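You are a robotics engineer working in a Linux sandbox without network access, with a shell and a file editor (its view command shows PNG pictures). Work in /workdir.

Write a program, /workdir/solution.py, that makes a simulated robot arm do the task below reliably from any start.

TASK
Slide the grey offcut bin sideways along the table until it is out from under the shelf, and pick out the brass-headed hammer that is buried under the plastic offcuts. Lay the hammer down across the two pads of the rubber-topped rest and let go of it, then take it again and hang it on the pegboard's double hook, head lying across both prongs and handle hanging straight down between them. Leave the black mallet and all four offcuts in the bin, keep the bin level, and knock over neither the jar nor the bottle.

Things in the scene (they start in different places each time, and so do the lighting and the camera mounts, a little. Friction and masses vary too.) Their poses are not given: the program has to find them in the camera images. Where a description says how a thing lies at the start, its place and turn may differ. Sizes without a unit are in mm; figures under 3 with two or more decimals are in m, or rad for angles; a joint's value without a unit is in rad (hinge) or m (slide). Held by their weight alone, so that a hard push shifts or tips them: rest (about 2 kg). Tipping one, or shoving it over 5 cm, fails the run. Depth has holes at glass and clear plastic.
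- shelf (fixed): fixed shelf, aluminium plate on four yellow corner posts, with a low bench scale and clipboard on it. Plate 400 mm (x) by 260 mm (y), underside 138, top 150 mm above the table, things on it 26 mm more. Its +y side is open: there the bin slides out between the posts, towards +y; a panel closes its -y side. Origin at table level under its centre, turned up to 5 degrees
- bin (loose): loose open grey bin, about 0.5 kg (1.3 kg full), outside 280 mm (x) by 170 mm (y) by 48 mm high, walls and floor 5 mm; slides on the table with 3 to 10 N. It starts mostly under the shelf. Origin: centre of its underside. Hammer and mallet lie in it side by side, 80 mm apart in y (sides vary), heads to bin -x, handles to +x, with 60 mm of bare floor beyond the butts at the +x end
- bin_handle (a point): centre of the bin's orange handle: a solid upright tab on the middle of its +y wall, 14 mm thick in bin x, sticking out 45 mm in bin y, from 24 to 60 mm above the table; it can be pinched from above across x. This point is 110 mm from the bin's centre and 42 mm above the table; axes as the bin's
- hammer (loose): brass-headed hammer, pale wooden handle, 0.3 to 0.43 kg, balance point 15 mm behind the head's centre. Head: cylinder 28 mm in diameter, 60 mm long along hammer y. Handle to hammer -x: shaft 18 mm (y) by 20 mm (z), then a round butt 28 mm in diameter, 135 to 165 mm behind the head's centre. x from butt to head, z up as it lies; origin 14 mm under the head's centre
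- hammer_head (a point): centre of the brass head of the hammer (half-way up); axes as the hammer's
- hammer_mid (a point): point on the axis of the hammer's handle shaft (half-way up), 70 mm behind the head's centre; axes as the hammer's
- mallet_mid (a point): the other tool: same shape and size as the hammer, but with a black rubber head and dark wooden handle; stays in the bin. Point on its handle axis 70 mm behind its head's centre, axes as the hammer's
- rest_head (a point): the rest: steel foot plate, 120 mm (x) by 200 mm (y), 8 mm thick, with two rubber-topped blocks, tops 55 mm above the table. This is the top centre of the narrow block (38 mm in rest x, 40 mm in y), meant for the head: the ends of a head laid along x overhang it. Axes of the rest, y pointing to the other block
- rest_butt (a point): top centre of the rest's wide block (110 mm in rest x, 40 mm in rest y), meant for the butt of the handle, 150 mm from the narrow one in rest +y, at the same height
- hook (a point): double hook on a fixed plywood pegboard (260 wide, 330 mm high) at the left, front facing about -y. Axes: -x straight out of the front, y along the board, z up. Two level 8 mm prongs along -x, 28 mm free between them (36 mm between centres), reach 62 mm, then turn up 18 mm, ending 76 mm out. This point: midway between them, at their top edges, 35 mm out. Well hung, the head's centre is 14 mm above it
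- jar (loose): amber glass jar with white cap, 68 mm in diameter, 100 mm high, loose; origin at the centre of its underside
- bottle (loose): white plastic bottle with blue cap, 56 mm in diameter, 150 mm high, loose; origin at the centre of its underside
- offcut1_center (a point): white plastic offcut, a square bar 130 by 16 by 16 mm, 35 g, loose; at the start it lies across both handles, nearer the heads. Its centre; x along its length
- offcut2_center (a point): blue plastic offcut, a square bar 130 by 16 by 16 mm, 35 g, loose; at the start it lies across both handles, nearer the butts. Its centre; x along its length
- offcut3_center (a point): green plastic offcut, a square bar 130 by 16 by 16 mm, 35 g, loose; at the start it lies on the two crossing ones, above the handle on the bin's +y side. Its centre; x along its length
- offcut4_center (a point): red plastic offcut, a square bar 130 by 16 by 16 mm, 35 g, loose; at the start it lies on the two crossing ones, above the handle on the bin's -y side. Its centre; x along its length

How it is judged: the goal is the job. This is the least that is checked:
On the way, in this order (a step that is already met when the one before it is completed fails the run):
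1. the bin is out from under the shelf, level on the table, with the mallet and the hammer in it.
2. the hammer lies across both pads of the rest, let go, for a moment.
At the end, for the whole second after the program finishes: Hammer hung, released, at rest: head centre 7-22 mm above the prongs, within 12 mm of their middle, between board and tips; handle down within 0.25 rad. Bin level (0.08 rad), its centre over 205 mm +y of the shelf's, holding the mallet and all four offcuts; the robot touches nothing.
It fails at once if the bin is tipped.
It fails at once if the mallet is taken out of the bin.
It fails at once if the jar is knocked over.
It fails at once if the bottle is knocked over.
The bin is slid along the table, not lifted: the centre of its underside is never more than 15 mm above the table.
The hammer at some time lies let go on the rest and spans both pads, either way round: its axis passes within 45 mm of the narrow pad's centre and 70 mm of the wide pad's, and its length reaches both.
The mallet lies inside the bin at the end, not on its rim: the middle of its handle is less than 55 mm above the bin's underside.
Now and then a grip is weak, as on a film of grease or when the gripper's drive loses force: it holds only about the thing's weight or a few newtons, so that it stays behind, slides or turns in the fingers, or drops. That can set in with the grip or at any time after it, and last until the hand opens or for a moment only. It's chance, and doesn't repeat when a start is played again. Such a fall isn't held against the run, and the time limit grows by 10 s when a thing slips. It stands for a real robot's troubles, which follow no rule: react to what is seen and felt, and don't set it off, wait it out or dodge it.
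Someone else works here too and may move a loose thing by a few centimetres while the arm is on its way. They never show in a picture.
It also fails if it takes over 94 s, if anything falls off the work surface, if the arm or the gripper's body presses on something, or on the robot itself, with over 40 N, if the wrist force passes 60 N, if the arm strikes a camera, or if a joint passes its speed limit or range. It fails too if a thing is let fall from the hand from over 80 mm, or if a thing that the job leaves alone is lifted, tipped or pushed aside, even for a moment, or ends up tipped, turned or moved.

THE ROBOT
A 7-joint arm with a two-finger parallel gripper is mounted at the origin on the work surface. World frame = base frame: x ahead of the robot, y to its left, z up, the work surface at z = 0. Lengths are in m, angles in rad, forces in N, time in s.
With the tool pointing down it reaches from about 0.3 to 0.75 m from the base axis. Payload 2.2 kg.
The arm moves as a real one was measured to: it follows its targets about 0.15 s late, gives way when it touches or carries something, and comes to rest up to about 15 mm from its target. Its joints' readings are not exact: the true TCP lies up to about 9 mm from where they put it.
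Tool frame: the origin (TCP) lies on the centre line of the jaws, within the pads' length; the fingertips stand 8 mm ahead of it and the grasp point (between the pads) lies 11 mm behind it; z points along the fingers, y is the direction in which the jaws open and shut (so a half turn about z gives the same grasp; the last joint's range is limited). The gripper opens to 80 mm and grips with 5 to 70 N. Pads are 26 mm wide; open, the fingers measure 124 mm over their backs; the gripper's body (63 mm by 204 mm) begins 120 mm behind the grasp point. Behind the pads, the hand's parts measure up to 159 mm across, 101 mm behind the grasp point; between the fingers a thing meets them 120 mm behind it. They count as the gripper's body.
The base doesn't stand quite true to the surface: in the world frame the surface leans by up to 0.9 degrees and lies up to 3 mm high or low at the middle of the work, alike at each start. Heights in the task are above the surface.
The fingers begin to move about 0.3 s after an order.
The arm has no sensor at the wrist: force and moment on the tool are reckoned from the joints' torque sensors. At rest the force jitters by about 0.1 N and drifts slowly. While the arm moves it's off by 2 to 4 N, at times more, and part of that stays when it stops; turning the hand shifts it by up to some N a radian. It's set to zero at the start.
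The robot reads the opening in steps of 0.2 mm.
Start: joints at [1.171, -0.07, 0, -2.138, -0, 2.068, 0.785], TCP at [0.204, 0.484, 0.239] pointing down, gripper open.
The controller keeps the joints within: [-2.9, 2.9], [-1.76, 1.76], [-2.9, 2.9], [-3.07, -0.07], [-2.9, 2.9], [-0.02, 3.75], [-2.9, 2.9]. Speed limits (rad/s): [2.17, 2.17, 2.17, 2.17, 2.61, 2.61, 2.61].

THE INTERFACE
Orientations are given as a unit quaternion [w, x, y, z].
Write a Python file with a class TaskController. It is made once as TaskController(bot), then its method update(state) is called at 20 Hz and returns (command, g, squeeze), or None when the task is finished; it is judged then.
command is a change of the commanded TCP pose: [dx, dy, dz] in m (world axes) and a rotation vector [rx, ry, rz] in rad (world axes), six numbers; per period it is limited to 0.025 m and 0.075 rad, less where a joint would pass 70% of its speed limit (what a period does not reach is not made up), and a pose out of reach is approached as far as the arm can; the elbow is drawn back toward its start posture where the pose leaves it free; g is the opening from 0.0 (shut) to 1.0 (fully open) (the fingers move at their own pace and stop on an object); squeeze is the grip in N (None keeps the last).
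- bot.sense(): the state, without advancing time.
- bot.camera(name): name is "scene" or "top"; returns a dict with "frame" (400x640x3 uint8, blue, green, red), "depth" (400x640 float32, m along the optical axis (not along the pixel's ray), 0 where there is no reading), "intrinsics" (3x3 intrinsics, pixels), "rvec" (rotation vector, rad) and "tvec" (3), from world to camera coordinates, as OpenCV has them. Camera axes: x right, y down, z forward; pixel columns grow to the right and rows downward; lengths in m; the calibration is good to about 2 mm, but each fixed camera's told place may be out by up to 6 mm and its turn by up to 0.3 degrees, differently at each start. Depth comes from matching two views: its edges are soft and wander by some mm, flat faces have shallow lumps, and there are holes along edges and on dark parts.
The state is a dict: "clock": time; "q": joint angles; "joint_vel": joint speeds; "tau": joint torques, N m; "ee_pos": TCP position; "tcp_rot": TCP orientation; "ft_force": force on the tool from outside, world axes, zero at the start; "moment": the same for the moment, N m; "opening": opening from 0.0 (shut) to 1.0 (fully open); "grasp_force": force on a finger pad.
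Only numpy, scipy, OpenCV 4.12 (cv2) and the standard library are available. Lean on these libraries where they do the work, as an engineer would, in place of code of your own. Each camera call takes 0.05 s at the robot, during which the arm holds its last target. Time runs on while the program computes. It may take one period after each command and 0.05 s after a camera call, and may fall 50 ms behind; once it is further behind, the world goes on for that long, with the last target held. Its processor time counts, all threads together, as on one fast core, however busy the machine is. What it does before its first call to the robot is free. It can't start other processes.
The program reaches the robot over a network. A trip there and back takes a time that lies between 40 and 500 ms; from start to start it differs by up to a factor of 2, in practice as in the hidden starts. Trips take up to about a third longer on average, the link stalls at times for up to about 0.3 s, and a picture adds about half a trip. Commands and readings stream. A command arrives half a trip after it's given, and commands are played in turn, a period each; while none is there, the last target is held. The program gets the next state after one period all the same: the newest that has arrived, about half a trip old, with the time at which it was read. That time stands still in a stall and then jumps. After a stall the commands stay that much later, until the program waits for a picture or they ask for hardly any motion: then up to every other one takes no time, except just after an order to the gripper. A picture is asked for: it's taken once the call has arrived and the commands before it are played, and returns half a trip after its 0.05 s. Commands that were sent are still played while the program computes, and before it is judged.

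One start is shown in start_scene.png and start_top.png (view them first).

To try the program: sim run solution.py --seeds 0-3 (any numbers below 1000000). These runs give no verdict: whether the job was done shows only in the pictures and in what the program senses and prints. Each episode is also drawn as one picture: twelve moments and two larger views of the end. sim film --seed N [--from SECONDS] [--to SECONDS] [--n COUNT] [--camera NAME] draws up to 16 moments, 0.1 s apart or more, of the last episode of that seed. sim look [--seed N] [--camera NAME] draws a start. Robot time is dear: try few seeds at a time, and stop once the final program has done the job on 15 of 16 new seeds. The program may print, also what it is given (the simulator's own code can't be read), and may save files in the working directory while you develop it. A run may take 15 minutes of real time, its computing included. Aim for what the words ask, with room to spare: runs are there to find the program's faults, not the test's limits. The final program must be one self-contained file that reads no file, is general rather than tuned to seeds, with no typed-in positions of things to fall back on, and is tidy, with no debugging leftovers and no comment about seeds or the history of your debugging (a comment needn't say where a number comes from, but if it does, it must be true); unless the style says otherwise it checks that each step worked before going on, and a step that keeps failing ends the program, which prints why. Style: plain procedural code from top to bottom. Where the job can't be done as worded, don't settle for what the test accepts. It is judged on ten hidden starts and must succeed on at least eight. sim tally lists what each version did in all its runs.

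View /workdir/start_scene.png

View /workdir/start_top.png

```bash
cd /workdir; ls -la; sim --help; sim run --help; sim look --help; sim film --help; nproc; python3 -c "import numpy, scipy, cv2; print(numpy.__version__, scipy.__version__, cv2.__version__)"
```

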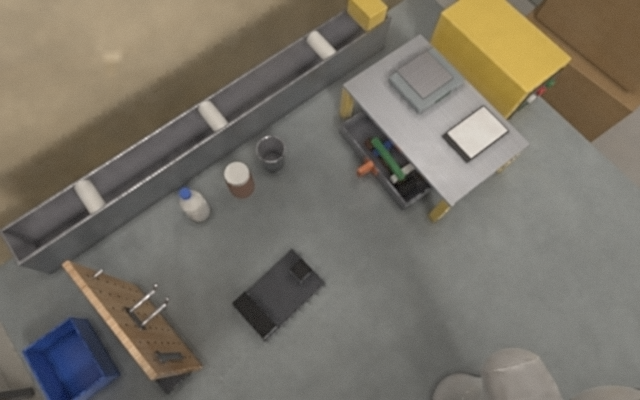

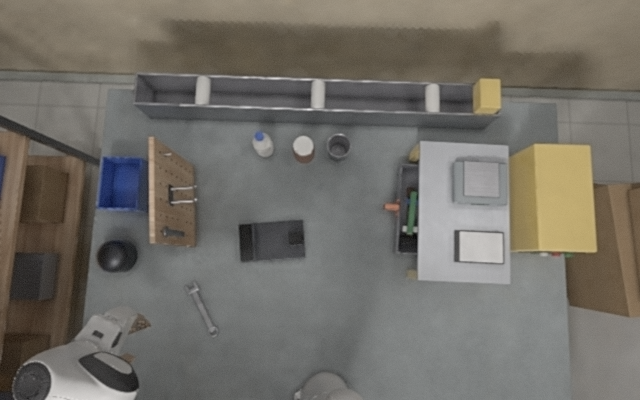

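```text
total 644
drwxr-xr-x  3 agent agent   4096 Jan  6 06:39 .
drwxr-xr-x 23 root  root    4096 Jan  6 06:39 ..
drwxr-xr-x  2 agent agent   4096 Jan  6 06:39 pics
-rw-r--r--  1 agent agent 330393 Jan  1  1970 start_scene.png
-rw-r--r--  1 agent agent 312809 Jan  1  1970 start_top.png
usage: sim [-h] {run,look,film,tally} ...

positional arguments:
  {run,look,film,tally}

options:
  -h, --help            show this help message and exit
usage: sim run [-h] [--seeds SEEDS] [--film] program

positional arguments:
  program

options:
  -h, --help     show this help message and exit
  --seeds SEEDS
  --film
usage: sim look [-h] [--seed SEED] [--camera CAMERA]

options:
  -h, --help       show this help message and exit
  --seed SEED
  --camera CAMERA
usage: sim film [-h] [--seed SEED] [--from START] [--to STOP] [--n N]
                [--camera CAMERA]

options:
  -h, --help       show this help message and exit
  --seed SEED
  --from START
  --to STOP
  --n N
  --camera CAMERA
4
2.3.5 1.16.1 4.12.0
```

```bash
cd /workdir; mkdir -p data; cat > cap.py <<'E'
import numpy as np, pickle, os, time
class TaskController:
    def __init__(s, bot):
        s.bot=bot
    def update(s, st):
        d={'st':st}
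        for n in ('scene','top'):
            d[n]=[s.bot.camera(n) for i in range(3)]
            print(n, s.bot.sense()['clock'])
        k=len(os.listdir('/workdir/data'))
        pickle.dump(d,open('/workdir/data/c%d.pkl'%k,'wb'))
        print(k,st)
        for n in ('scene','top'): print({a:b for a,b in d[n][0].items() if a not in('frame','depth')})
        return None
E
sim run cap.py --seeds 0-5; ls data pics; sim tally
```

```text
seed 0: ran (2.18 s)
  peaks (forces smoothed over 0.04 s; joint_speed as a share of its limit): {'wrist_N': 0.04, 'joint_speed': 0.0}
  printed:
    scene 0.4083
    top 0.85
    1 {'clock': 0.0, 'q': array([ 1.17099644e+00, -6.69781224e-02,  5.94890580e-06, -2.13769483e+00,
           -3.36077871e-07,  2.06800756e+00,  7.85006102e-01]), 'joint_vel': array([-0.00112735, -0.00081034, -0.00075161,  0.0007153 ,  0.00095304,
            0.00206061,  0.00016745]), 'tau': array([ 3.07893205e-01, -2.85161045e+01,  3.06434102e-01,  2.30738119e+01,
            5.68769300e-01,  2.47193548e+00, -2.26812830e-02]), 'ee_pos': array([0.20430393, 0.48350167, 0.23760688]), 'tcp_rot': array([ 7.48851462e-04,  8.33436103e-01,  5.52614176e-01, -1.12875322e-03]), 'ft_force': array([0., 0., 0.]), 'moment': array([-0.00413416, -0.00267413, -0.00621843]), 'grasp_force': 0.0, 'opening': 0.9987577639751553}
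    {'intrinsics': array([[436.61986361,   0.        , 310.76576787],
           [  0.        , 436.61986361, 199.6555358 ],
           [  0.        ,   0.        ,   1.        ]]), 'rvec': array([ 1.38199122, -2.61597132,  0.42783012]), 'tvec': array([0.3310663 , 0.47056523, 1.03018132])}
    {'intrinsics': array([[408.55237362,   0.        , 323.85531465],
           [  0.        , 408.55237362, 199.6375096 ],
           [  0.        ,   0.        ,   1.        ]]), 'rvec': array([ 2.14587612, -2.16067881,  0.1576546 ]), 'tvec': array([0.00870262, 0.58994578, 1.20704816])}
seed 1: ran (1.97 s)
  peaks (forces smoothed over 0.04 s; joint_speed as a share of its limit): {'wrist_N': 0.04, 'joint_speed': 0.0}
  printed:
    scene 0.3167
    top 0.65
    0 {'clock': 0.0, 'q': array([ 1.17100033e+00, -6.69745581e-02,  5.25080642e-07, -2.13769870e+00,
            7.62571345e-07,  2.06801785e+00,  7.84998415e-01]), 'joint_vel': array([-0.00096082, -0.00038743,  0.00142101,  0.00170045,  0.00109599,
            0.00119623,  0.0004937 ]), 'tau': array([ 3.11805516e-01, -2.84869932e+01,  3.20428971e-01,  2.31084657e+01,
            5.94701287e-01,  2.48311626e+00, -2.31370878e-02]), 'ee_pos': array([0.20430487, 0.48350256, 0.23760411]), 'tcp_rot': array([ 7.47504979e-04,  8.33434546e-01,  5.52616527e-01, -1.12793527e-03]), 'ft_force': array([0., 0., 0.]), 'moment': array([ 0.00613641, -0.01403982,  0.00415382]), 'grasp_force': 0.0, 'opening': 0.9987577639751553}
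    {'intrinsics': array([[436.61986361,   0.        , 310.76576787],
           [  0.        , 436.61986361, 199.6555358 ],
           [  0.        ,   0.        ,   1.        ]]), 'rvec': array([ 1.49122681, -2.54604292,  0.40970539]), 'tvec': array([0.30272567, 0.49326893, 0.98286724])}
    {'intrinsics': array([[408.55237362,   0.        , 323.85531465],
           [  0.        , 408.55237362, 199.6375096 ],
           [  0.        ,   0.        ,   1.        ]]), 'rvec': array([ 2.12482922, -2.16748461,  0.16207865]), 'tvec': array([0.0313558, 0.5859988, 1.2248301])}
seed 2: ran (2.23 s)
  peaks (forces smoothed over 0.04 s; joint_speed as a share of its limit): {'wrist_N': 0.04, 'joint_speed': 0.0}
  printed:
    scene 0.425
    top 0.8917
    2 {'clock': 0.0, 'q': array([ 1.17100556e+00, -6.69744250e-02,  3.02645219e-06, -2.13769519e+00,
           -3.46877728e-06,  2.06802097e+00,  7.85001007e-01]), 'joint_vel': array([ 7.21284290e-04,  6.69184984e-05,  8.73934032e-04, -1.14888011e-04,
            9.55412798e-04,  6.15182324e-04,  1.41689152e-04]), 'tau': array([  0.30736803, -28.51371411,   0.27691981,  23.0734944 ,
             0.57674465,   2.47391122,  -0.05416977]), 'ee_pos': array([0.20430296, 0.48350597, 0.23760594]), 'tcp_rot': array([ 7.47334370e-04,  8.33432571e-01,  5.52619514e-01, -1.12415148e-03]), 'ft_force': array([0., 0., 0.]), 'moment': array([ 0.00154543,  0.00806262, -0.00439121]), 'grasp_force': 0.0, 'opening': 0.9987577639751553}
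    {'intrinsics': array([[436.61986361,   0.        , 310.76576787],
           [  0.        , 436.61986361, 199.6555358 ],
           [  0.        ,   0.        ,   1.        ]]), 'rvec': array([ 1.25598408, -2.67074013,  0.44165966]), 'tvec': array([0.3743448 , 0.45711558, 1.01275122])}
    {'intrinsics': array([[408.55237362,   0.        , 323.85531465],
           [  0.        , 408.55237362, 199.6375096 ],
           [  0.        ,   0.        ,   1.        ]]), 'rvec': array([ 2.17943443, -2.14375749,  0.188386  ]), 'tvec': array([-0.00539821,  0.59300157,  1.23173873])}
seed 3: ran (2.18 s)
  peaks (forces smoothed over 0.04 s; joint_speed as a share of its limit): {'wrist_N': 0.04, 'joint_speed': 0.0}
  printed:
    scene 0.4083
    top 0.85
    3 {'clock': 0.0, 'q': array([ 1.17100179e+00, -6.69751248e-02, -8.58050580e-07, -2.13769563e+00,
            5.99701243e-06,  2.06801580e+00,  7.85002233e-01]), 'joint_vel': array([ 1.26866835e-04,  2.91666505e-04, -3.32317303e-05,  1.50251367e-04,
            4.03705663e-04, -3.61036766e-04, -6.81402239e-06]), 'tau': array([ 3.36923594e-01, -2.85012826e+01,  2.92118509e-01,  2.30469084e+01,
            5.75987814e-01,  2.49080816e+00, -1.70614327e-02]), 'ee_pos': array([0.20430401, 0.48350369, 0.23760565]), 'tcp_rot': array([ 7.45115179e-04,  8.33436271e-01,  5.52613928e-01, -1.12856955e-03]), 'ft_force': array([0., 0., 0.]), 'moment': array([-0.00408405, -0.00567756, -0.00868198]), 'grasp_force': 0.0, 'opening': 0.9987577639751553}
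    {'intrinsics': array([[436.61986361,   0.        , 310.76576787],
           [  0.        , 436.61986361, 199.6555358 ],
           [  0.        ,   0.        ,   1.        ]]), 'rvec': array([ 1.36535773, -2.62364407,  0.43008035]), 'tvec': array([0.33747364, 0.48379469, 1.0114438 ])}
    {'intrinsics': array([[408.55237362,   0.        , 323.85531465],
           [  0.        , 408.55237362, 199.6375096 ],
           [  0.        ,   0.        ,   1.        ]]), 'rvec': array([ 2.18685682, -2.13658403,  0.11813366]), 'tvec': array([0.01860129, 0.56885091, 1.24805241])}
seed 4: ran (2.23 s)
  peaks (forces smoothed over 0.04 s; joint_speed as a share of its limit): {'wrist_N': 0.04, 'joint_speed': 0.0}
  printed:
    scene 0.4333
    top 0.9
    4 {'clock': 0.0, 'q': array([ 1.17100124e+00, -6.69743944e-02,  1.92821044e-06, -2.13769251e+00,
            1.57385528e-06,  2.06801554e+00,  7.84993794e-01]), 'joint_vel': array([-3.17834296e-04, -8.44413287e-04, -3.31298744e-04,  9.83873222e-04,
            8.40455162e-04,  1.03733986e-04, -9.76658497e-06]), 'tau': array([  0.31781513, -28.53727403,   0.28148029,  23.07883307,
             0.56274472,   2.51223567,  -0.06122198]), 'ee_pos': array([0.20430431, 0.48350481, 0.23760669]), 'tcp_rot': array([ 7.46221617e-04,  8.33432739e-01,  5.52619258e-01, -1.12656229e-03]), 'ft_force': array([0., 0., 0.]), 'moment': array([ 0.01612606, -0.01158241,  0.01731754]), 'grasp_force': 0.0, 'opening': 0.9987577639751553}
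    {'intrinsics': array([[436.61986361,   0.        , 310.76576787],
           [  0.        , 436.61986361, 199.6555358 ],
           [  0.        ,   0.        ,   1.        ]]), 'rvec': array([ 1.3264595 , -2.65734787,  0.41388226]), 'tvec': array([0.36232911, 0.44117461, 1.0261293 ])}
    {'intrinsics': array([[408.55237362,   0.        , 323.85531465],
           [  0.        , 408.55237362, 199.6375096 ],
           [  0.        ,   0.        ,   1.        ]]), 'rvec': array([ 2.15128293, -2.12685719,  0.15054313]), 'tvec': array([0.01888091, 0.59122099, 1.22638765])}
seed 5: ran (1.97 s)
  peaks (forces smoothed over 0.04 s; joint_speed as a share of its limit): {'wrist_N': 0.04, 'joint_speed': 0.0}
  printed:
    scene 0.3167
    top 0.65
    5 {'clock': 0.0, 'q': array([ 1.17100208e+00, -6.69785182e-02,  9.16936242e-07, -2.13770156e+00,
            2.31266939e-06,  2.06801065e+00,  7.84992616e-01]), 'joint_vel': array([-0.00054713, -0.00134816,  0.00053778,  0.00069755,  0.00090566,
           -0.0011044 , -0.00067001]), 'tau': array([ 3.29957380e-01, -2.85443447e+01,  3.08161269e-01,  2.30335086e+01,
            5.57491512e-01,  2.46668147e+00, -1.08013971e-02]), 'ee_pos': array([0.20430234, 0.48350037, 0.23760423]), 'tcp_rot': array([ 7.48633495e-04,  8.33432552e-01,  5.52619527e-01, -1.13084979e-03]), 'ft_force': array([0., 0., 0.]), 'moment': array([-0.00136284,  0.00364788,  0.0058476 ]), 'grasp_force': 0.0, 'opening': 0.9987577639751553}
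    {'intrinsics': array([[436.61986361,   0.        , 310.76576787],
           [  0.        , 436.61986361, 199.6555358 ],
           [  0.        ,   0.        ,   1.        ]]), 'rvec': array([ 1.47819433, -2.54569157,  0.45031176]), 'tvec': array([0.30116981, 0.52205951, 0.99825446])}
    {'intrinsics': array([[408.55237362,   0.        , 323.85531465],
           [  0.        , 408.55237362, 199.6375096 ],
           [  0.        ,   0.        ,   1.        ]]), 'rvec': array([ 2.14669038, -2.17882437,  0.17039058]), 'tvec': array([0.01538391, 0.57830122, 1.22302785])}
6 run
data:
c0.pkl
c1.pkl
c2.pkl
c3.pkl
c4.pkl
c5.pkl

pics:
version 1, cap.py: 6 runs, on seeds 0-5; peak wrist force 0 N, highest fall 0 mm, largest shift of a thing to be left alone 0 mm
The program as it stands hasn't run.
```

```bash
cd /workdir; cat > viz.py <<'E'
import numpy as np, cv2, pickle
def load(k): return pickle.load(open(f'data/c{k}.pkl','rb'))
def cloud(c):
    R=cv2.Rodrigues(c['rvec'])[0];K=c['intrinsics'];d=c['depth']
    v,u=np.mgrid[:400,:640]
    P=np.stack([(u-K[0,2])/K[0,0]*d,(v-K[1,2])/K[1,1]*d,d],-1)
    return (P-c['tvec'])@R
def campos(c): return -cv2.Rodrigues(c['rvec'])[0].T@c['tvec']
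def hm(c,lo=-.02,hi=.2):
    z=cloud(c)[...,2]
    im=cv2.applyColorMap(np.clip((z-lo)/(hi-lo)*255,0,255).astype('u1'),cv2.COLORMAP_TURBO); im[c['depth']==0]=0
    return im
E
python3 -c "
from viz import *
D=[load(k) for k in range(6)]
for n in ('top','scene'):
  cv2.imwrite(f'all_{n}.png',np.vstack([np.hstack([D[i*2+j][n][0]['frame'] for j in range(2)]) for i in range(3)]))
  print([campos(d[n][0]).round(3) for d in D])
d=D[0]
cv2.imwrite('d.png',np.vstack([cv2.resize(hm(d[n][0]),None,fx=2,fy=2,interpolation=0) for n in ('top','scene')]))
print(np.abs(d['top'][0]['depth']-d['top'][1]['depth'])[250:300,300:400].mean())
"
```

View /workdir/all_top.png

View /workdir/all_scene.png

View /workdir/d.png

```text
[array([0.4  , 0.026, 1.298]), array([0.418, 0.015, 1.277]), array([0.412, 0.043, 1.303]), array([0.425, 0.026, 1.304]), array([0.401, 0.013, 1.301]), array([0.41 , 0.037, 1.289])]
[array([0.286, 0.185, 1.089]), array([0.283, 0.206, 1.127]), array([0.302, 0.212, 1.113]), array([0.301, 0.197, 1.114]), array([0.299, 0.222, 1.114]), array([0.289, 0.194, 1.113])]
0.031247882
```

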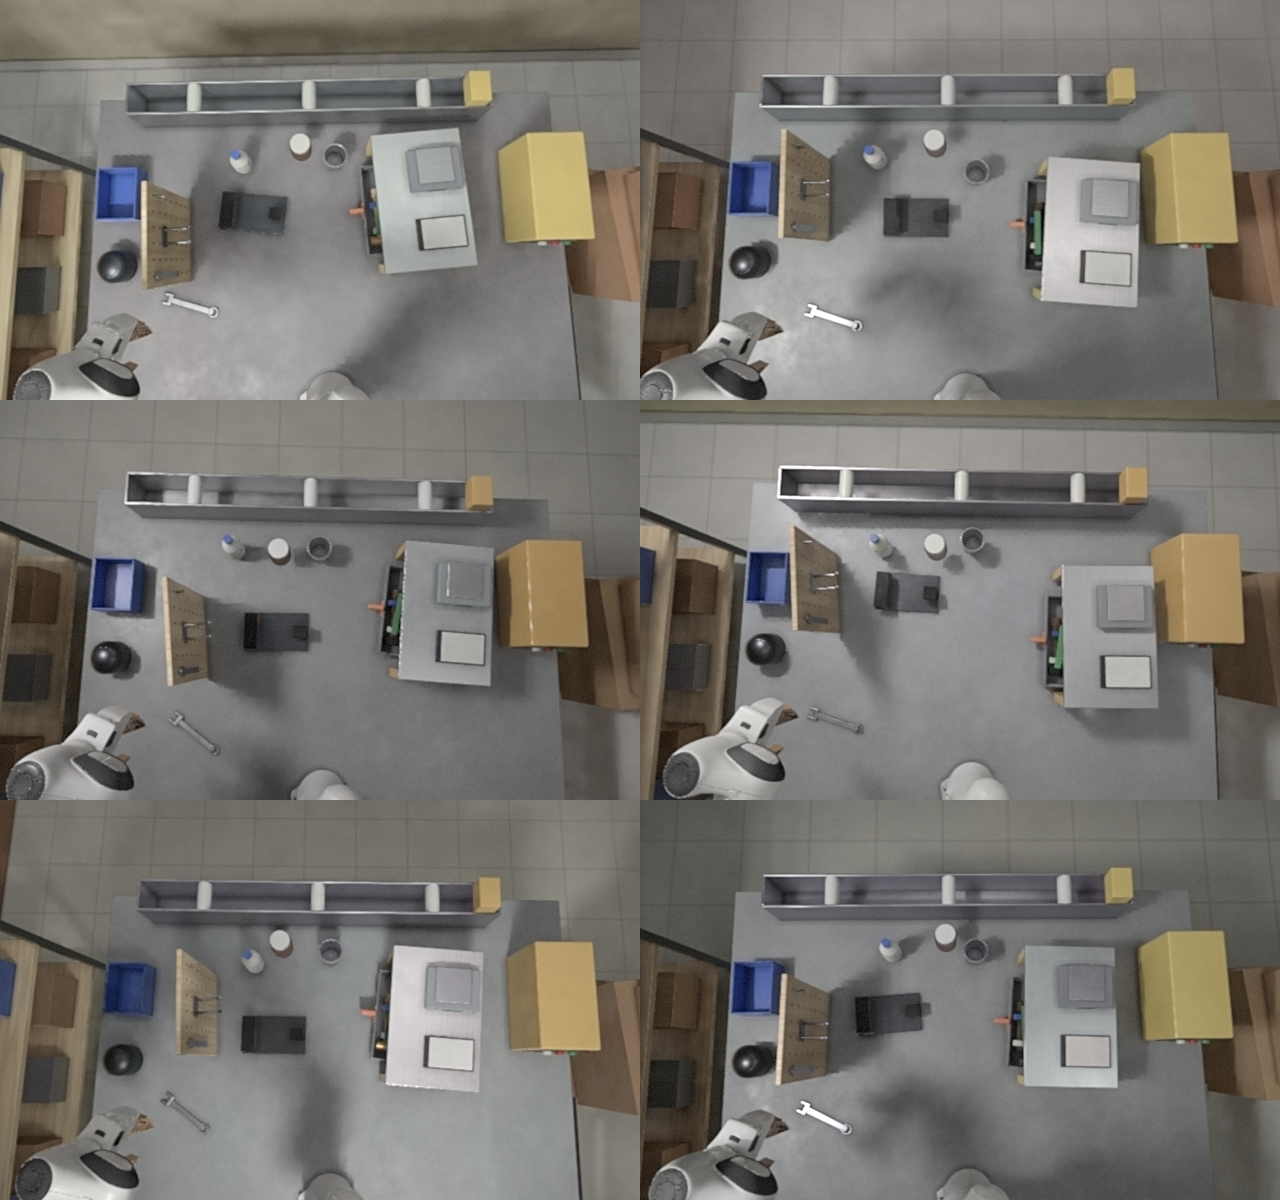

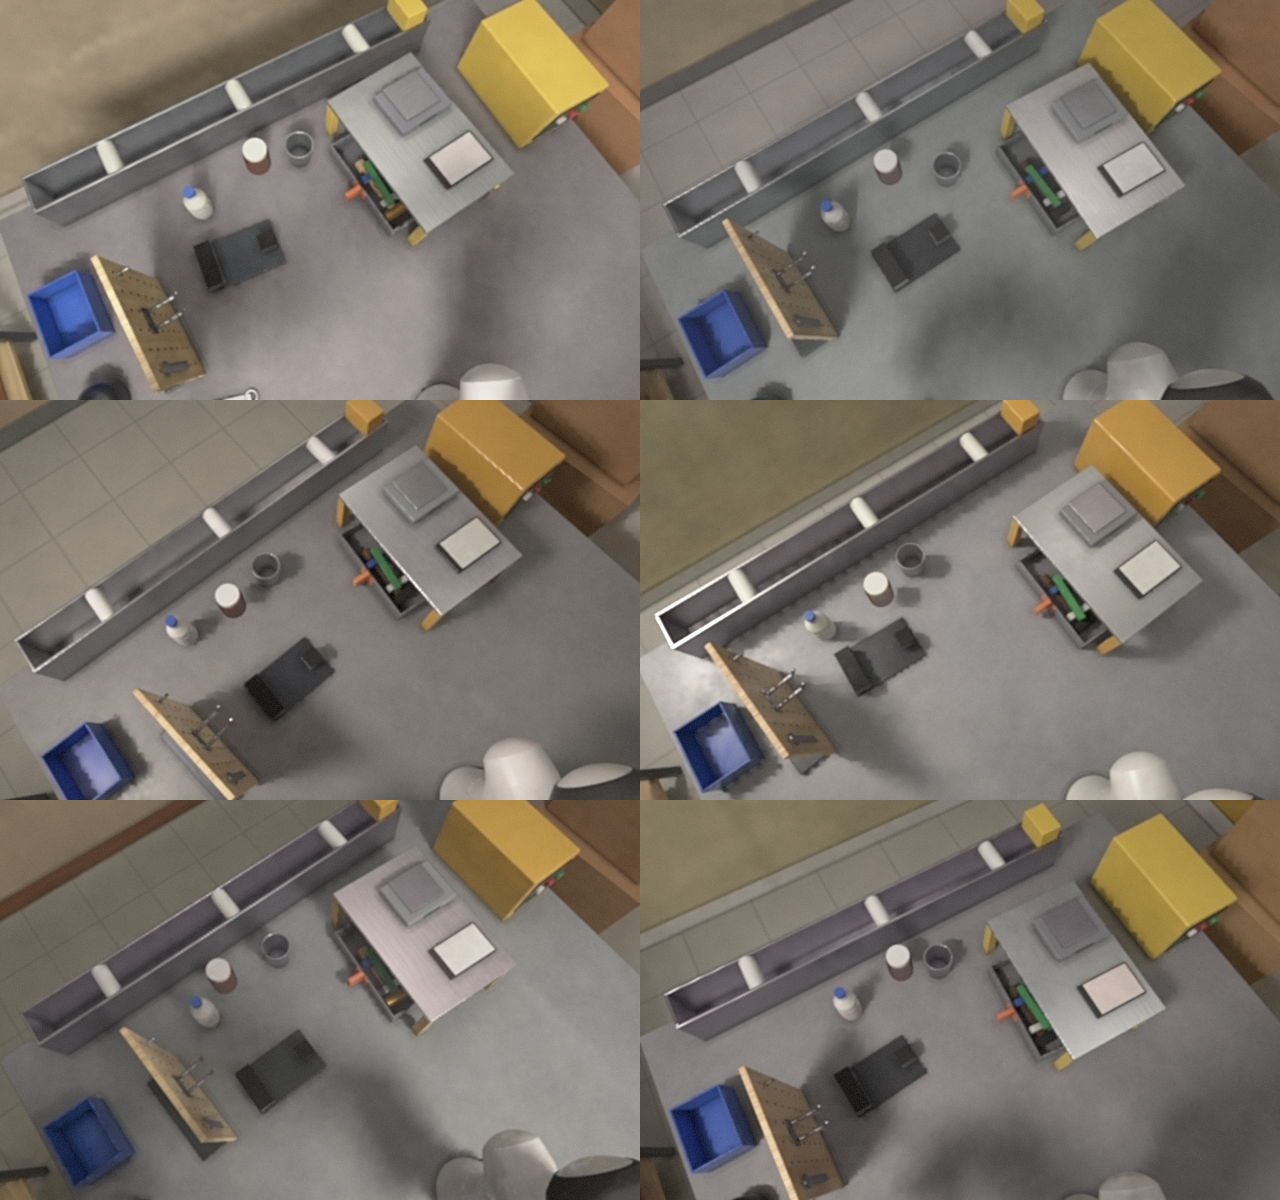

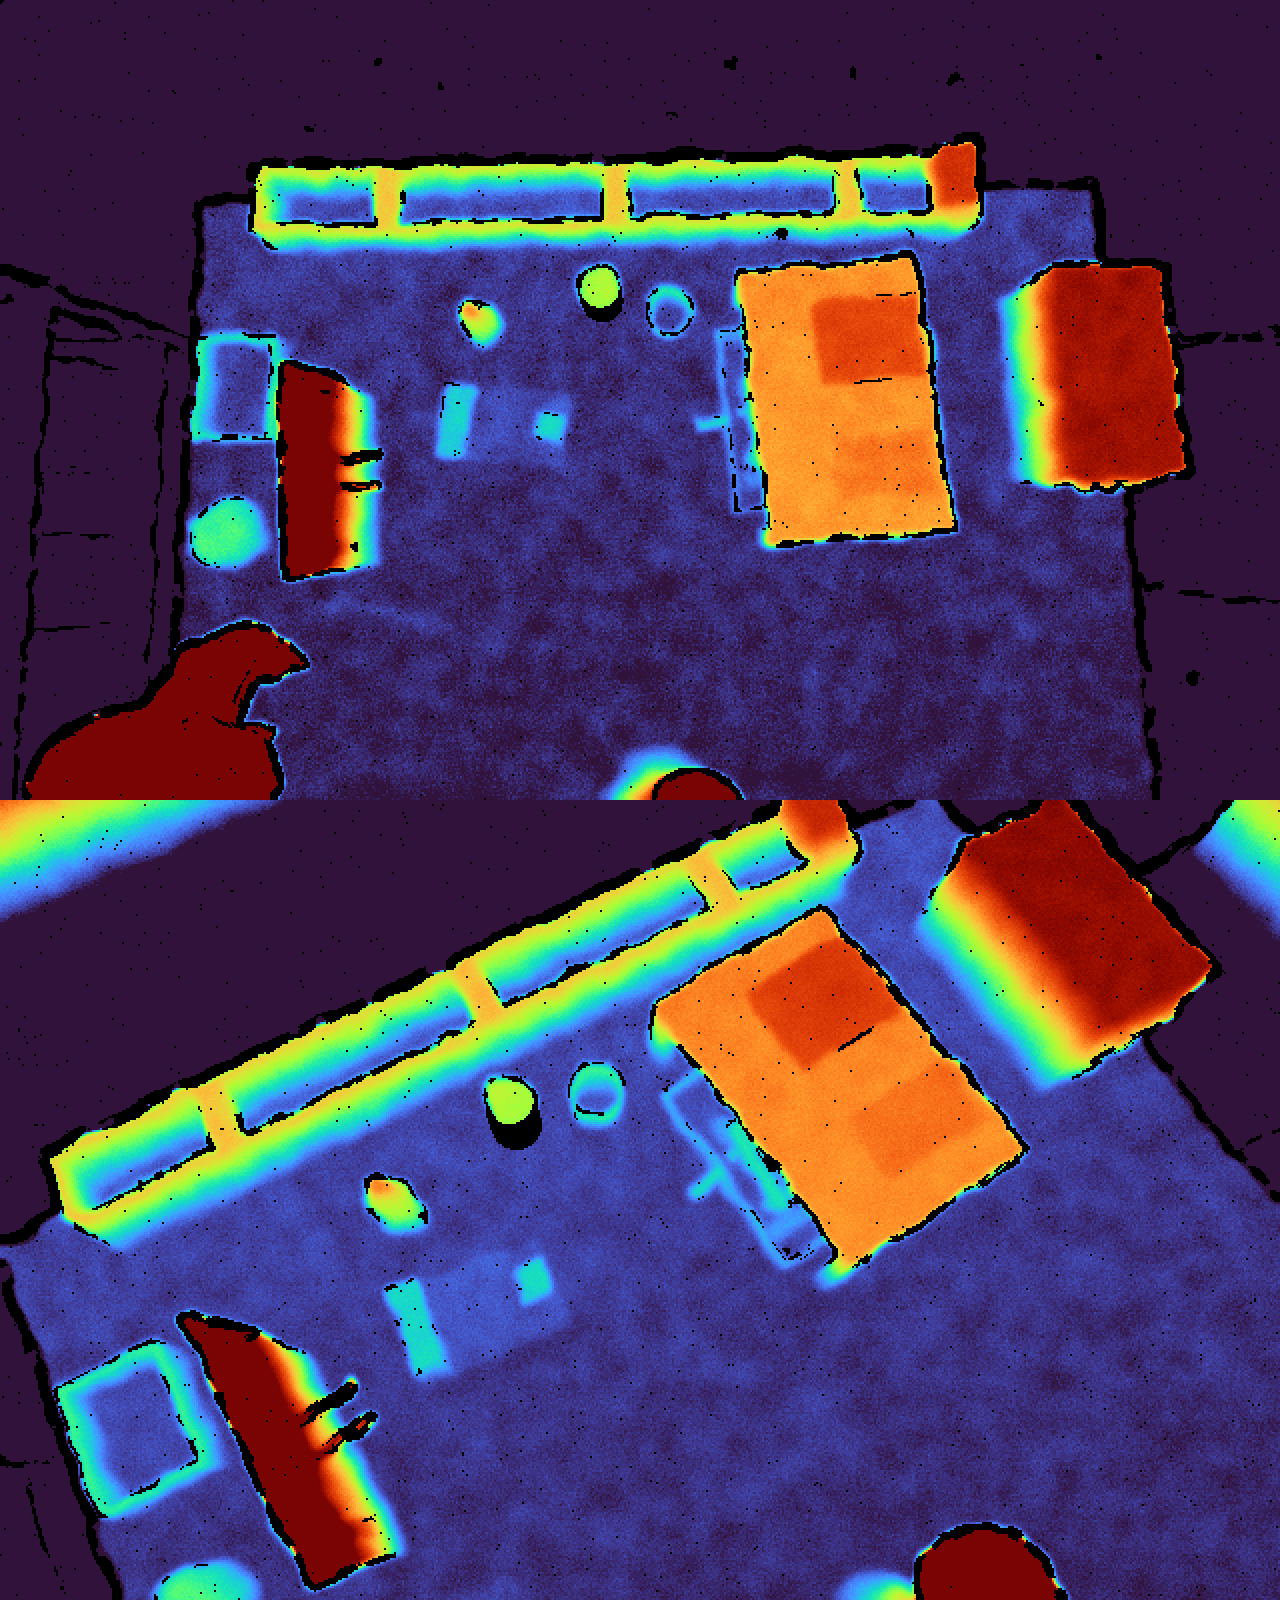

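```bash
cd /workdir; cat >> viz.py <<'E'
def proj(c,P):
    R=cv2.Rodrigues(c['rvec'])[0];K=c['intrinsics']
    Q=np.asarray(P)@R.T+c['tvec']
    return np.stack([Q[...,0]/Q[...,2]*K[0,0]+K[0,2],Q[...,1]/Q[...,2]*K[1,1]+K[1,2]],-1)
def crop(c,p,r=50,s=5,im=None):
    u,v=proj(c,p)
    im=c['frame'] if im is None else im
    return cv2.resize(cv2.getRectSubPix(im,(2*r,2*r),(round(u)+.5,round(v)+.5)),None,fx=s,fy=s,interpolation=cv2.INTER_CUBIC)
E
python3 -c "
from viz import *
D=[load(k) for k in range(6)]
rows=[];rows2=[]
for d in D:
  out=[]
  for n in ('top','scene'):
    c=d[n][0];P=cloud(c);ok=c['depth']>0
    m=ok&(P[...,0]>.25)&(P[...,0]<.75)&(P[...,1]>-.6)&(P[...,1]<.35)&(abs(P[...,2])<.025)
    Q=P[m]
    for i in range(4):
      A=np.c_[Q[:,0]-.5,Q[:,1],np.ones(len(Q))];w=np.linalg.lstsq(A,Q[:,2],rcond=None)[0];r=Q[:,2]-A@w;Q=Q[abs(r)<2.5*r.std()]
    b=ok&(P[...,0]>.33)&(P[...,1]>.3)&(P[...,1]<.6)&(P[...,2]>.3)&(P[...,2]<.35)
    B=P[b].mean(0)
    f=c['frame'].astype(int);o=ok&(f[...,2]-f[...,1]>45)&(P[...,2]>.02)&(P[...,2]<.07)&(P[...,0]<.7)&(abs(P[...,1])<.4)
    H=np.median(P[o],0)
    print(n,w.round(4),r.std().round(4),B.round(3),H.round(3))
    out+= [crop(c,B+[0,-.03,-.09],40,5)]
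    rows2.append(crop(c,H+[0,-.03,0],66,3))
  rows.append(np.hstack(out))
cv2.imwrite('a.png',np.vstack([np.hstack(rows[i*2:i*2+2]) for i in range(3)]))
cv2.imwrite('b.png',np.vstack([np.hstack(rows2[i*4:i*4+4]) for i in range(3)]))
"
```

View /workdir/a.png

View /workdir/b.png

```text
top [ 0.0105  0.0002 -0.0115] 0.0036 [0.473 0.453 0.31 ] [ 0.551 -0.08   0.041]
scene [ 0.0162 -0.0026 -0.0073] 0.003 [0.469 0.442 0.313] [ 0.555 -0.09   0.039]
top [ 0.0123 -0.0043  0.0024] 0.0036 [0.593 0.43  0.318] [ 0.515 -0.157  0.05 ]
scene [ 0.0092 -0.0024 -0.0036] 0.0031 [0.582 0.429 0.317] [ 0.503 -0.161  0.05 ]
top [ 0.0161 -0.0056  0.0002] 0.0036 [0.48  0.381 0.316] [ 0.571 -0.163  0.059]
scene [ 0.0137 -0.0006 -0.0036] 0.0031 [0.46  0.382 0.316] [ 0.564 -0.157  0.043]
top [ 0.0112 -0.0093 -0.0031] 0.0036 [0.585 0.445 0.314] [ 0.45  -0.205  0.049]
scene [ 0.0122 -0.0089 -0.0037] 0.0029 [0.571 0.447 0.316] [ 0.452 -0.196  0.046]
top [ 0.0098 -0.0043 -0.0098] 0.0037 [0.542 0.376 0.31 ] [ 0.552 -0.117  0.036]
scene [ 0.0078 -0.0049 -0.0005] 0.003 [0.534 0.377 0.318] [ 0.552 -0.114  0.047]
top [ 0.0119 -0.004  -0.0063] 0.0036 [0.474 0.442 0.312] [ 0.513 -0.112  0.046]
scene [ 0.0111 -0.0073 -0.0036] 0.003 [0.469 0.441 0.314] [ 0.512 -0.113  0.05 ]
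```

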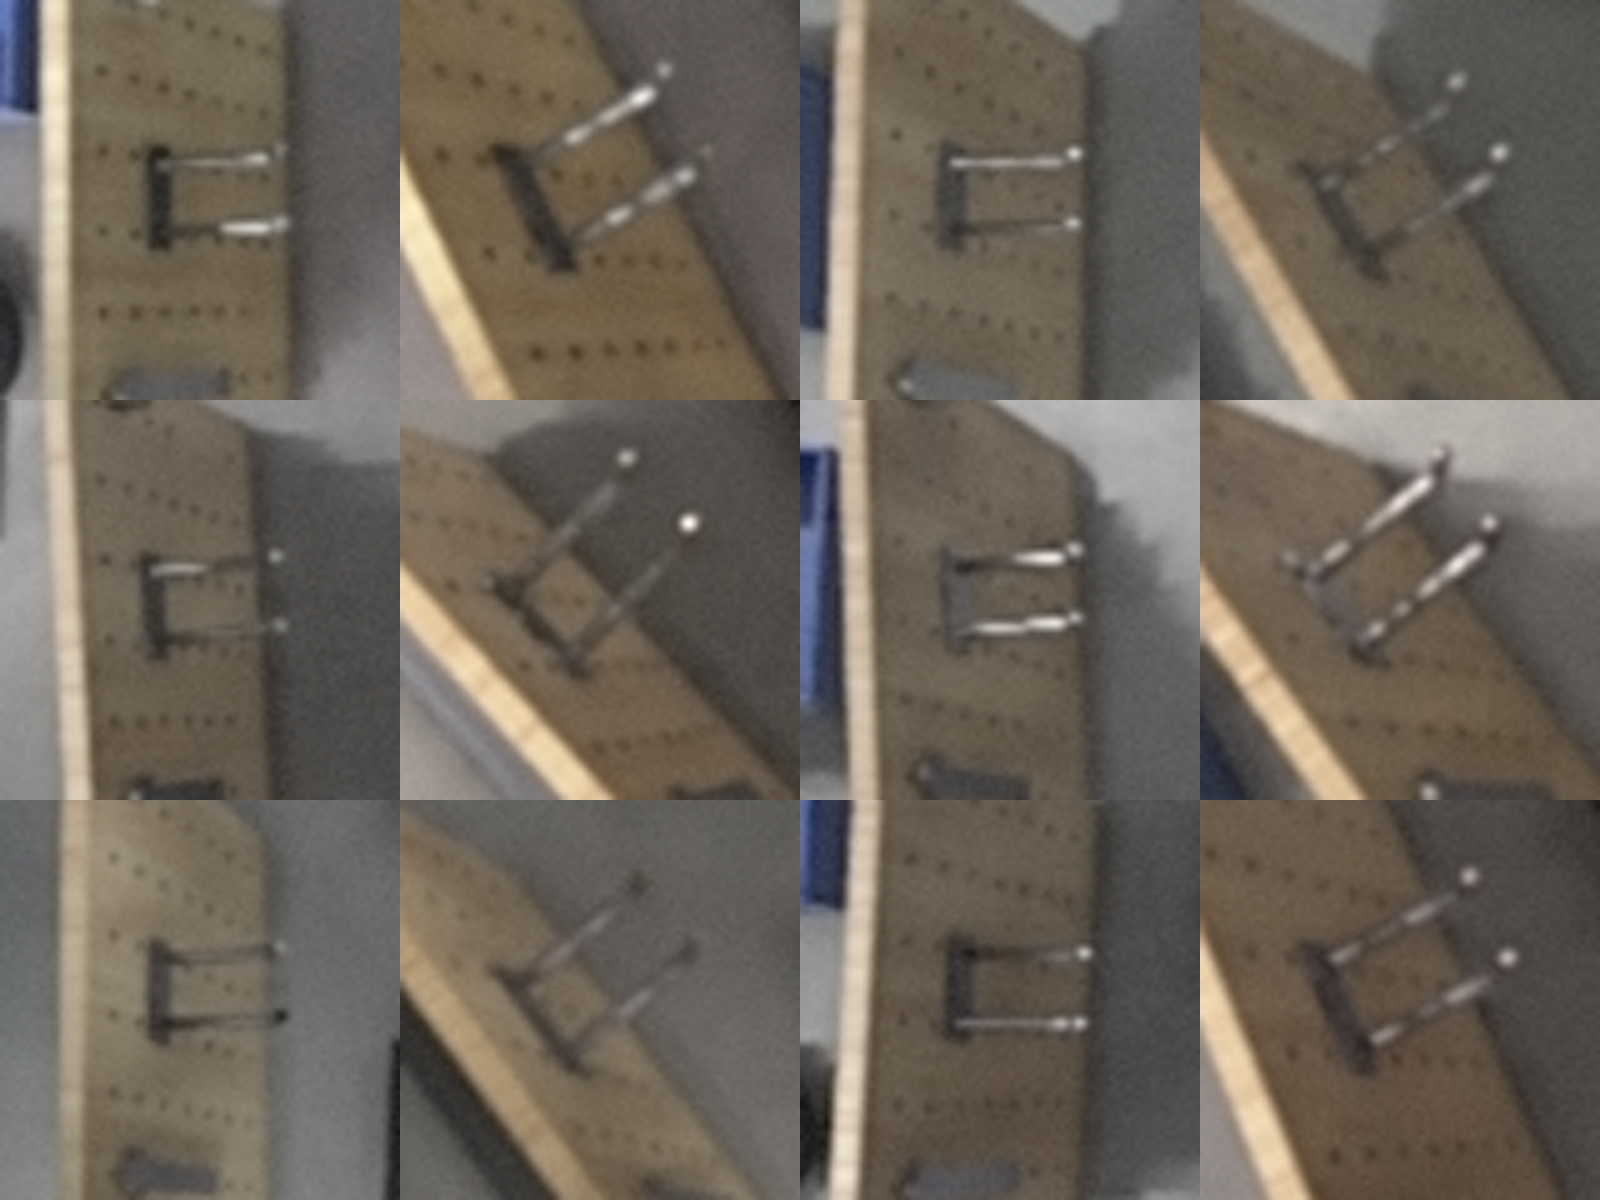

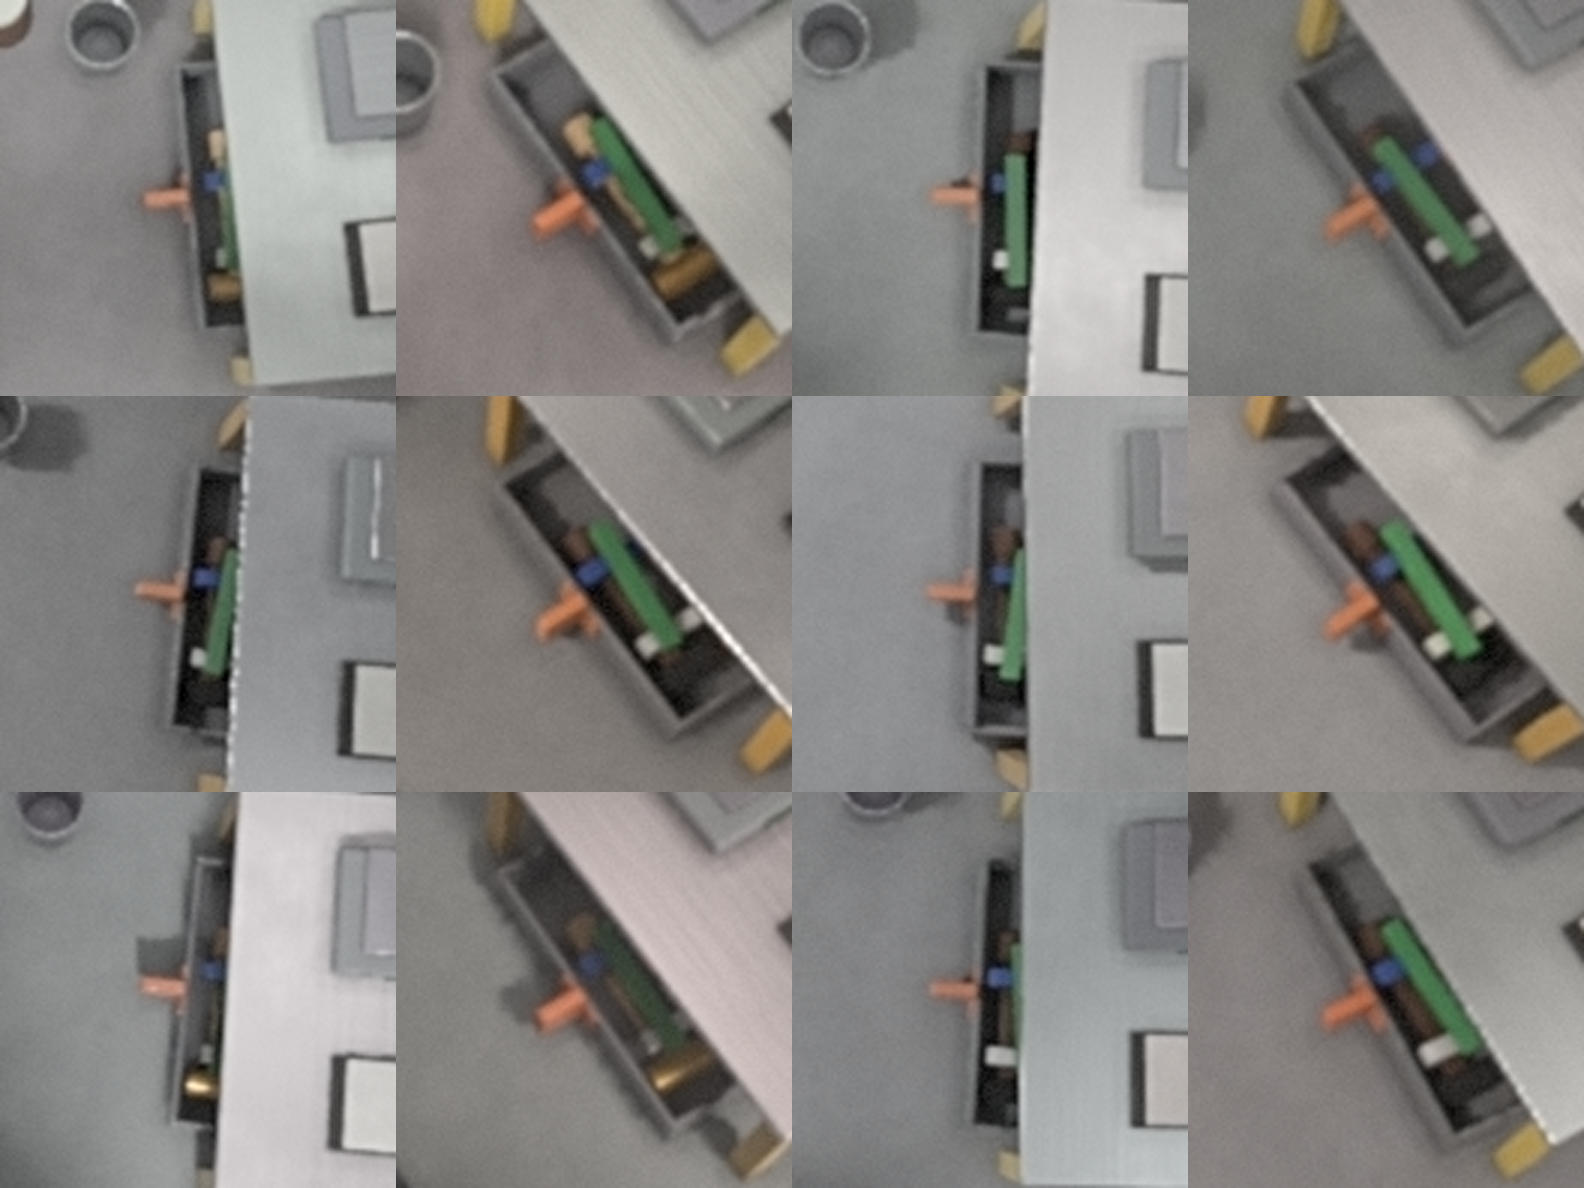

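```bash
cd /workdir; cat > kin.py <<'E'
import numpy as np
from scipy.spatial.transform import Rotation as Rot
DH=[(0,.333,0),(0,0,-np.pi/2),(0,.316,np.pi/2),(.0825,0,np.pi/2),(-.0825,.384,-np.pi/2),(0,0,np.pi/2),(.088,0,np.pi/2)]
def frames(q):
    T=np.eye(4);out=[]
    for (a,d,al),t in zip(DH,q):
        c,s,ca,sa=np.cos(t),np.sin(t),np.cos(al),np.sin(al)
        T=T@np.array([[c,-s,0,a],[s*ca,c*ca,-sa,-d*sa],[s*sa,c*sa,ca,d*ca],[0,0,0,1]]);out.append(T)
    return out
E
python3 -c "
from viz import *;from kin import *
st=load(0)['st'];T=frames(st['q'])[-1]
print(T[:3,:3].T@(st['ee_pos']-T[:3,3]), (Rot.from_matrix(T[:3,:3]).inv()*Rot.from_quat(st['tcp_rot'],scalar_first=True)).as_rotvec())
ims=[]
for k in range(6):
  c=load(k)['top'][0];P=cloud(c);ok=c['depth']>0
  im=np.zeros((300,550,3),'u1')
  f=c['frame'][ok];Q=P[ok];o=np.argsort(Q[:,2]);f=f[o];Q=Q[o]
  r=((.85-Q[:,0])/.002).astype(int);cc=((.55-Q[:,1])/.002).astype(int)
  m=(r>=0)&(r<299)&(cc>=0)&(cc<549)
  for a in (0,1):
   for b in (0,1): im[r[m]+a,cc[m]+b]=f[m]
  im[25::50]//=2;im[:,25::50]//=2
  ims.append(im)
cv2.imwrite('a.png',cv2.resize(np.vstack([np.hstack(ims[i*2:i*2+2]) for i in range(3)]),None,fx=1.4,fy=1.4))
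"
cat > ex1.py <<'E'
import numpy as np, pickle, os, cv2
from scipy.spatial.transform import Rotation as Rot
def tool(yaw,tilt=0):
    return Rot.from_rotvec([tilt,0,0])*Rot.from_rotvec([0,0,yaw])*Rot.from_rotvec([np.pi,0,0])
class TaskController:
    def __init__(s, bot):
        s.bot=bot; s.g=s.run(); s.log=[]; s.pics=[]; s.grip=1.
    def update(s, st):
        s.st=st
        if not s.log: s.p=st['ee_pos'].copy(); s.r=Rot.from_quat(st['tcp_rot'],scalar_first=True)
        s.log.append((st,s.p.copy(),s.r.as_quat(),s.grip))
        return next(s.g,None)
    def move(s,p,r,T):
        p0,r0=s.p.copy(),s.r; w=(r*r0.inv()).as_rotvec(); n=int(T*20)
        for i in range(1,n+1):
            t=i/n; u=t*t*(3-2*t)
            pp=p0+(np.array(p)-p0)*u; rr=Rot.from_rotvec(w*u)*r0
            c=np.r_[pp-s.p,(rr*s.r.inv()).as_rotvec()]; s.p,s.r=pp,rr
            yield c,s.grip,30
    def wait(s,T):
        for i in range(int(T*20)): yield np.zeros(6),s.grip,30
    def pic(s):
        s.pics.append({'st':s.st,'top':s.bot.camera('top'),'scene':s.bot.camera('scene')})
    def run(s):
        s.pic()
        yield from s.move([.33,.15,.25],tool(np.pi/2),1.5)
        yield from s.move([.51,-.10,.12],tool(np.pi/2),1.3)
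        yield from s.wait(1); s.pic()
        s.grip=.5
        yield from s.move([.51,-.05,.10],tool(np.pi/2),.6)
        yield from s.wait(1); s.pic()
        for d in ([.004,0,0],[.004,0,0],[0,.004,0],[0,.004,0],[0,0,.004],[0,0,.004]):
            yield from s.move(s.p+d,s.r,.1)
            yield from s.wait(.6)
        s.grip=0
        yield from s.move([.61,-.05,.12],tool(np.pi/2),.8)
        yield from s.wait(1); s.pic()
        s.grip=1
        yield from s.move([.5,-.02,.14],tool(0),1.7)
        yield from s.wait(1); s.pic()
        yield from s.move([.5,.15,.2],tool(np.pi/2,np.pi/4),2.2)
        yield from s.move([.5,.15,.11],tool(np.pi/2,np.pi/4),.8)
        yield from s.wait(1); s.pic()
        yield from s.move([.5,.2,.28],tool(np.pi/2,np.pi/4),1)
        yield from s.move([.5,.2,.28],tool(0,np.pi/4),1.7)
        yield from s.move([.5,.28,.28],tool(-np.pi/2,np.pi/4),1.7)
        yield from s.wait(1); s.pic()
        pickle.dump((s.log,s.pics),open('/workdir/ex1.pkl','wb'))
E
sim run ex1.py --seeds 5; ls pics
```

View /workdir/a.png

```text
[-5.03928304e-16 -4.08588142e-16  3.04300000e-01] [ 1.66620869e-15 -7.56978196e-16 -7.85000000e-01]
seed 5: ran (26.47 s, 0.05 s of it while the program computed)
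  peaks (forces smoothed over 0.04 s; joint_speed as a share of its limit): {'wrist_N': 1.93, 'joint_speed': 0.62}
seed 5 drawn, picture: /workdir/pics/film_7_5.png
1 run
film_7_5.png
```

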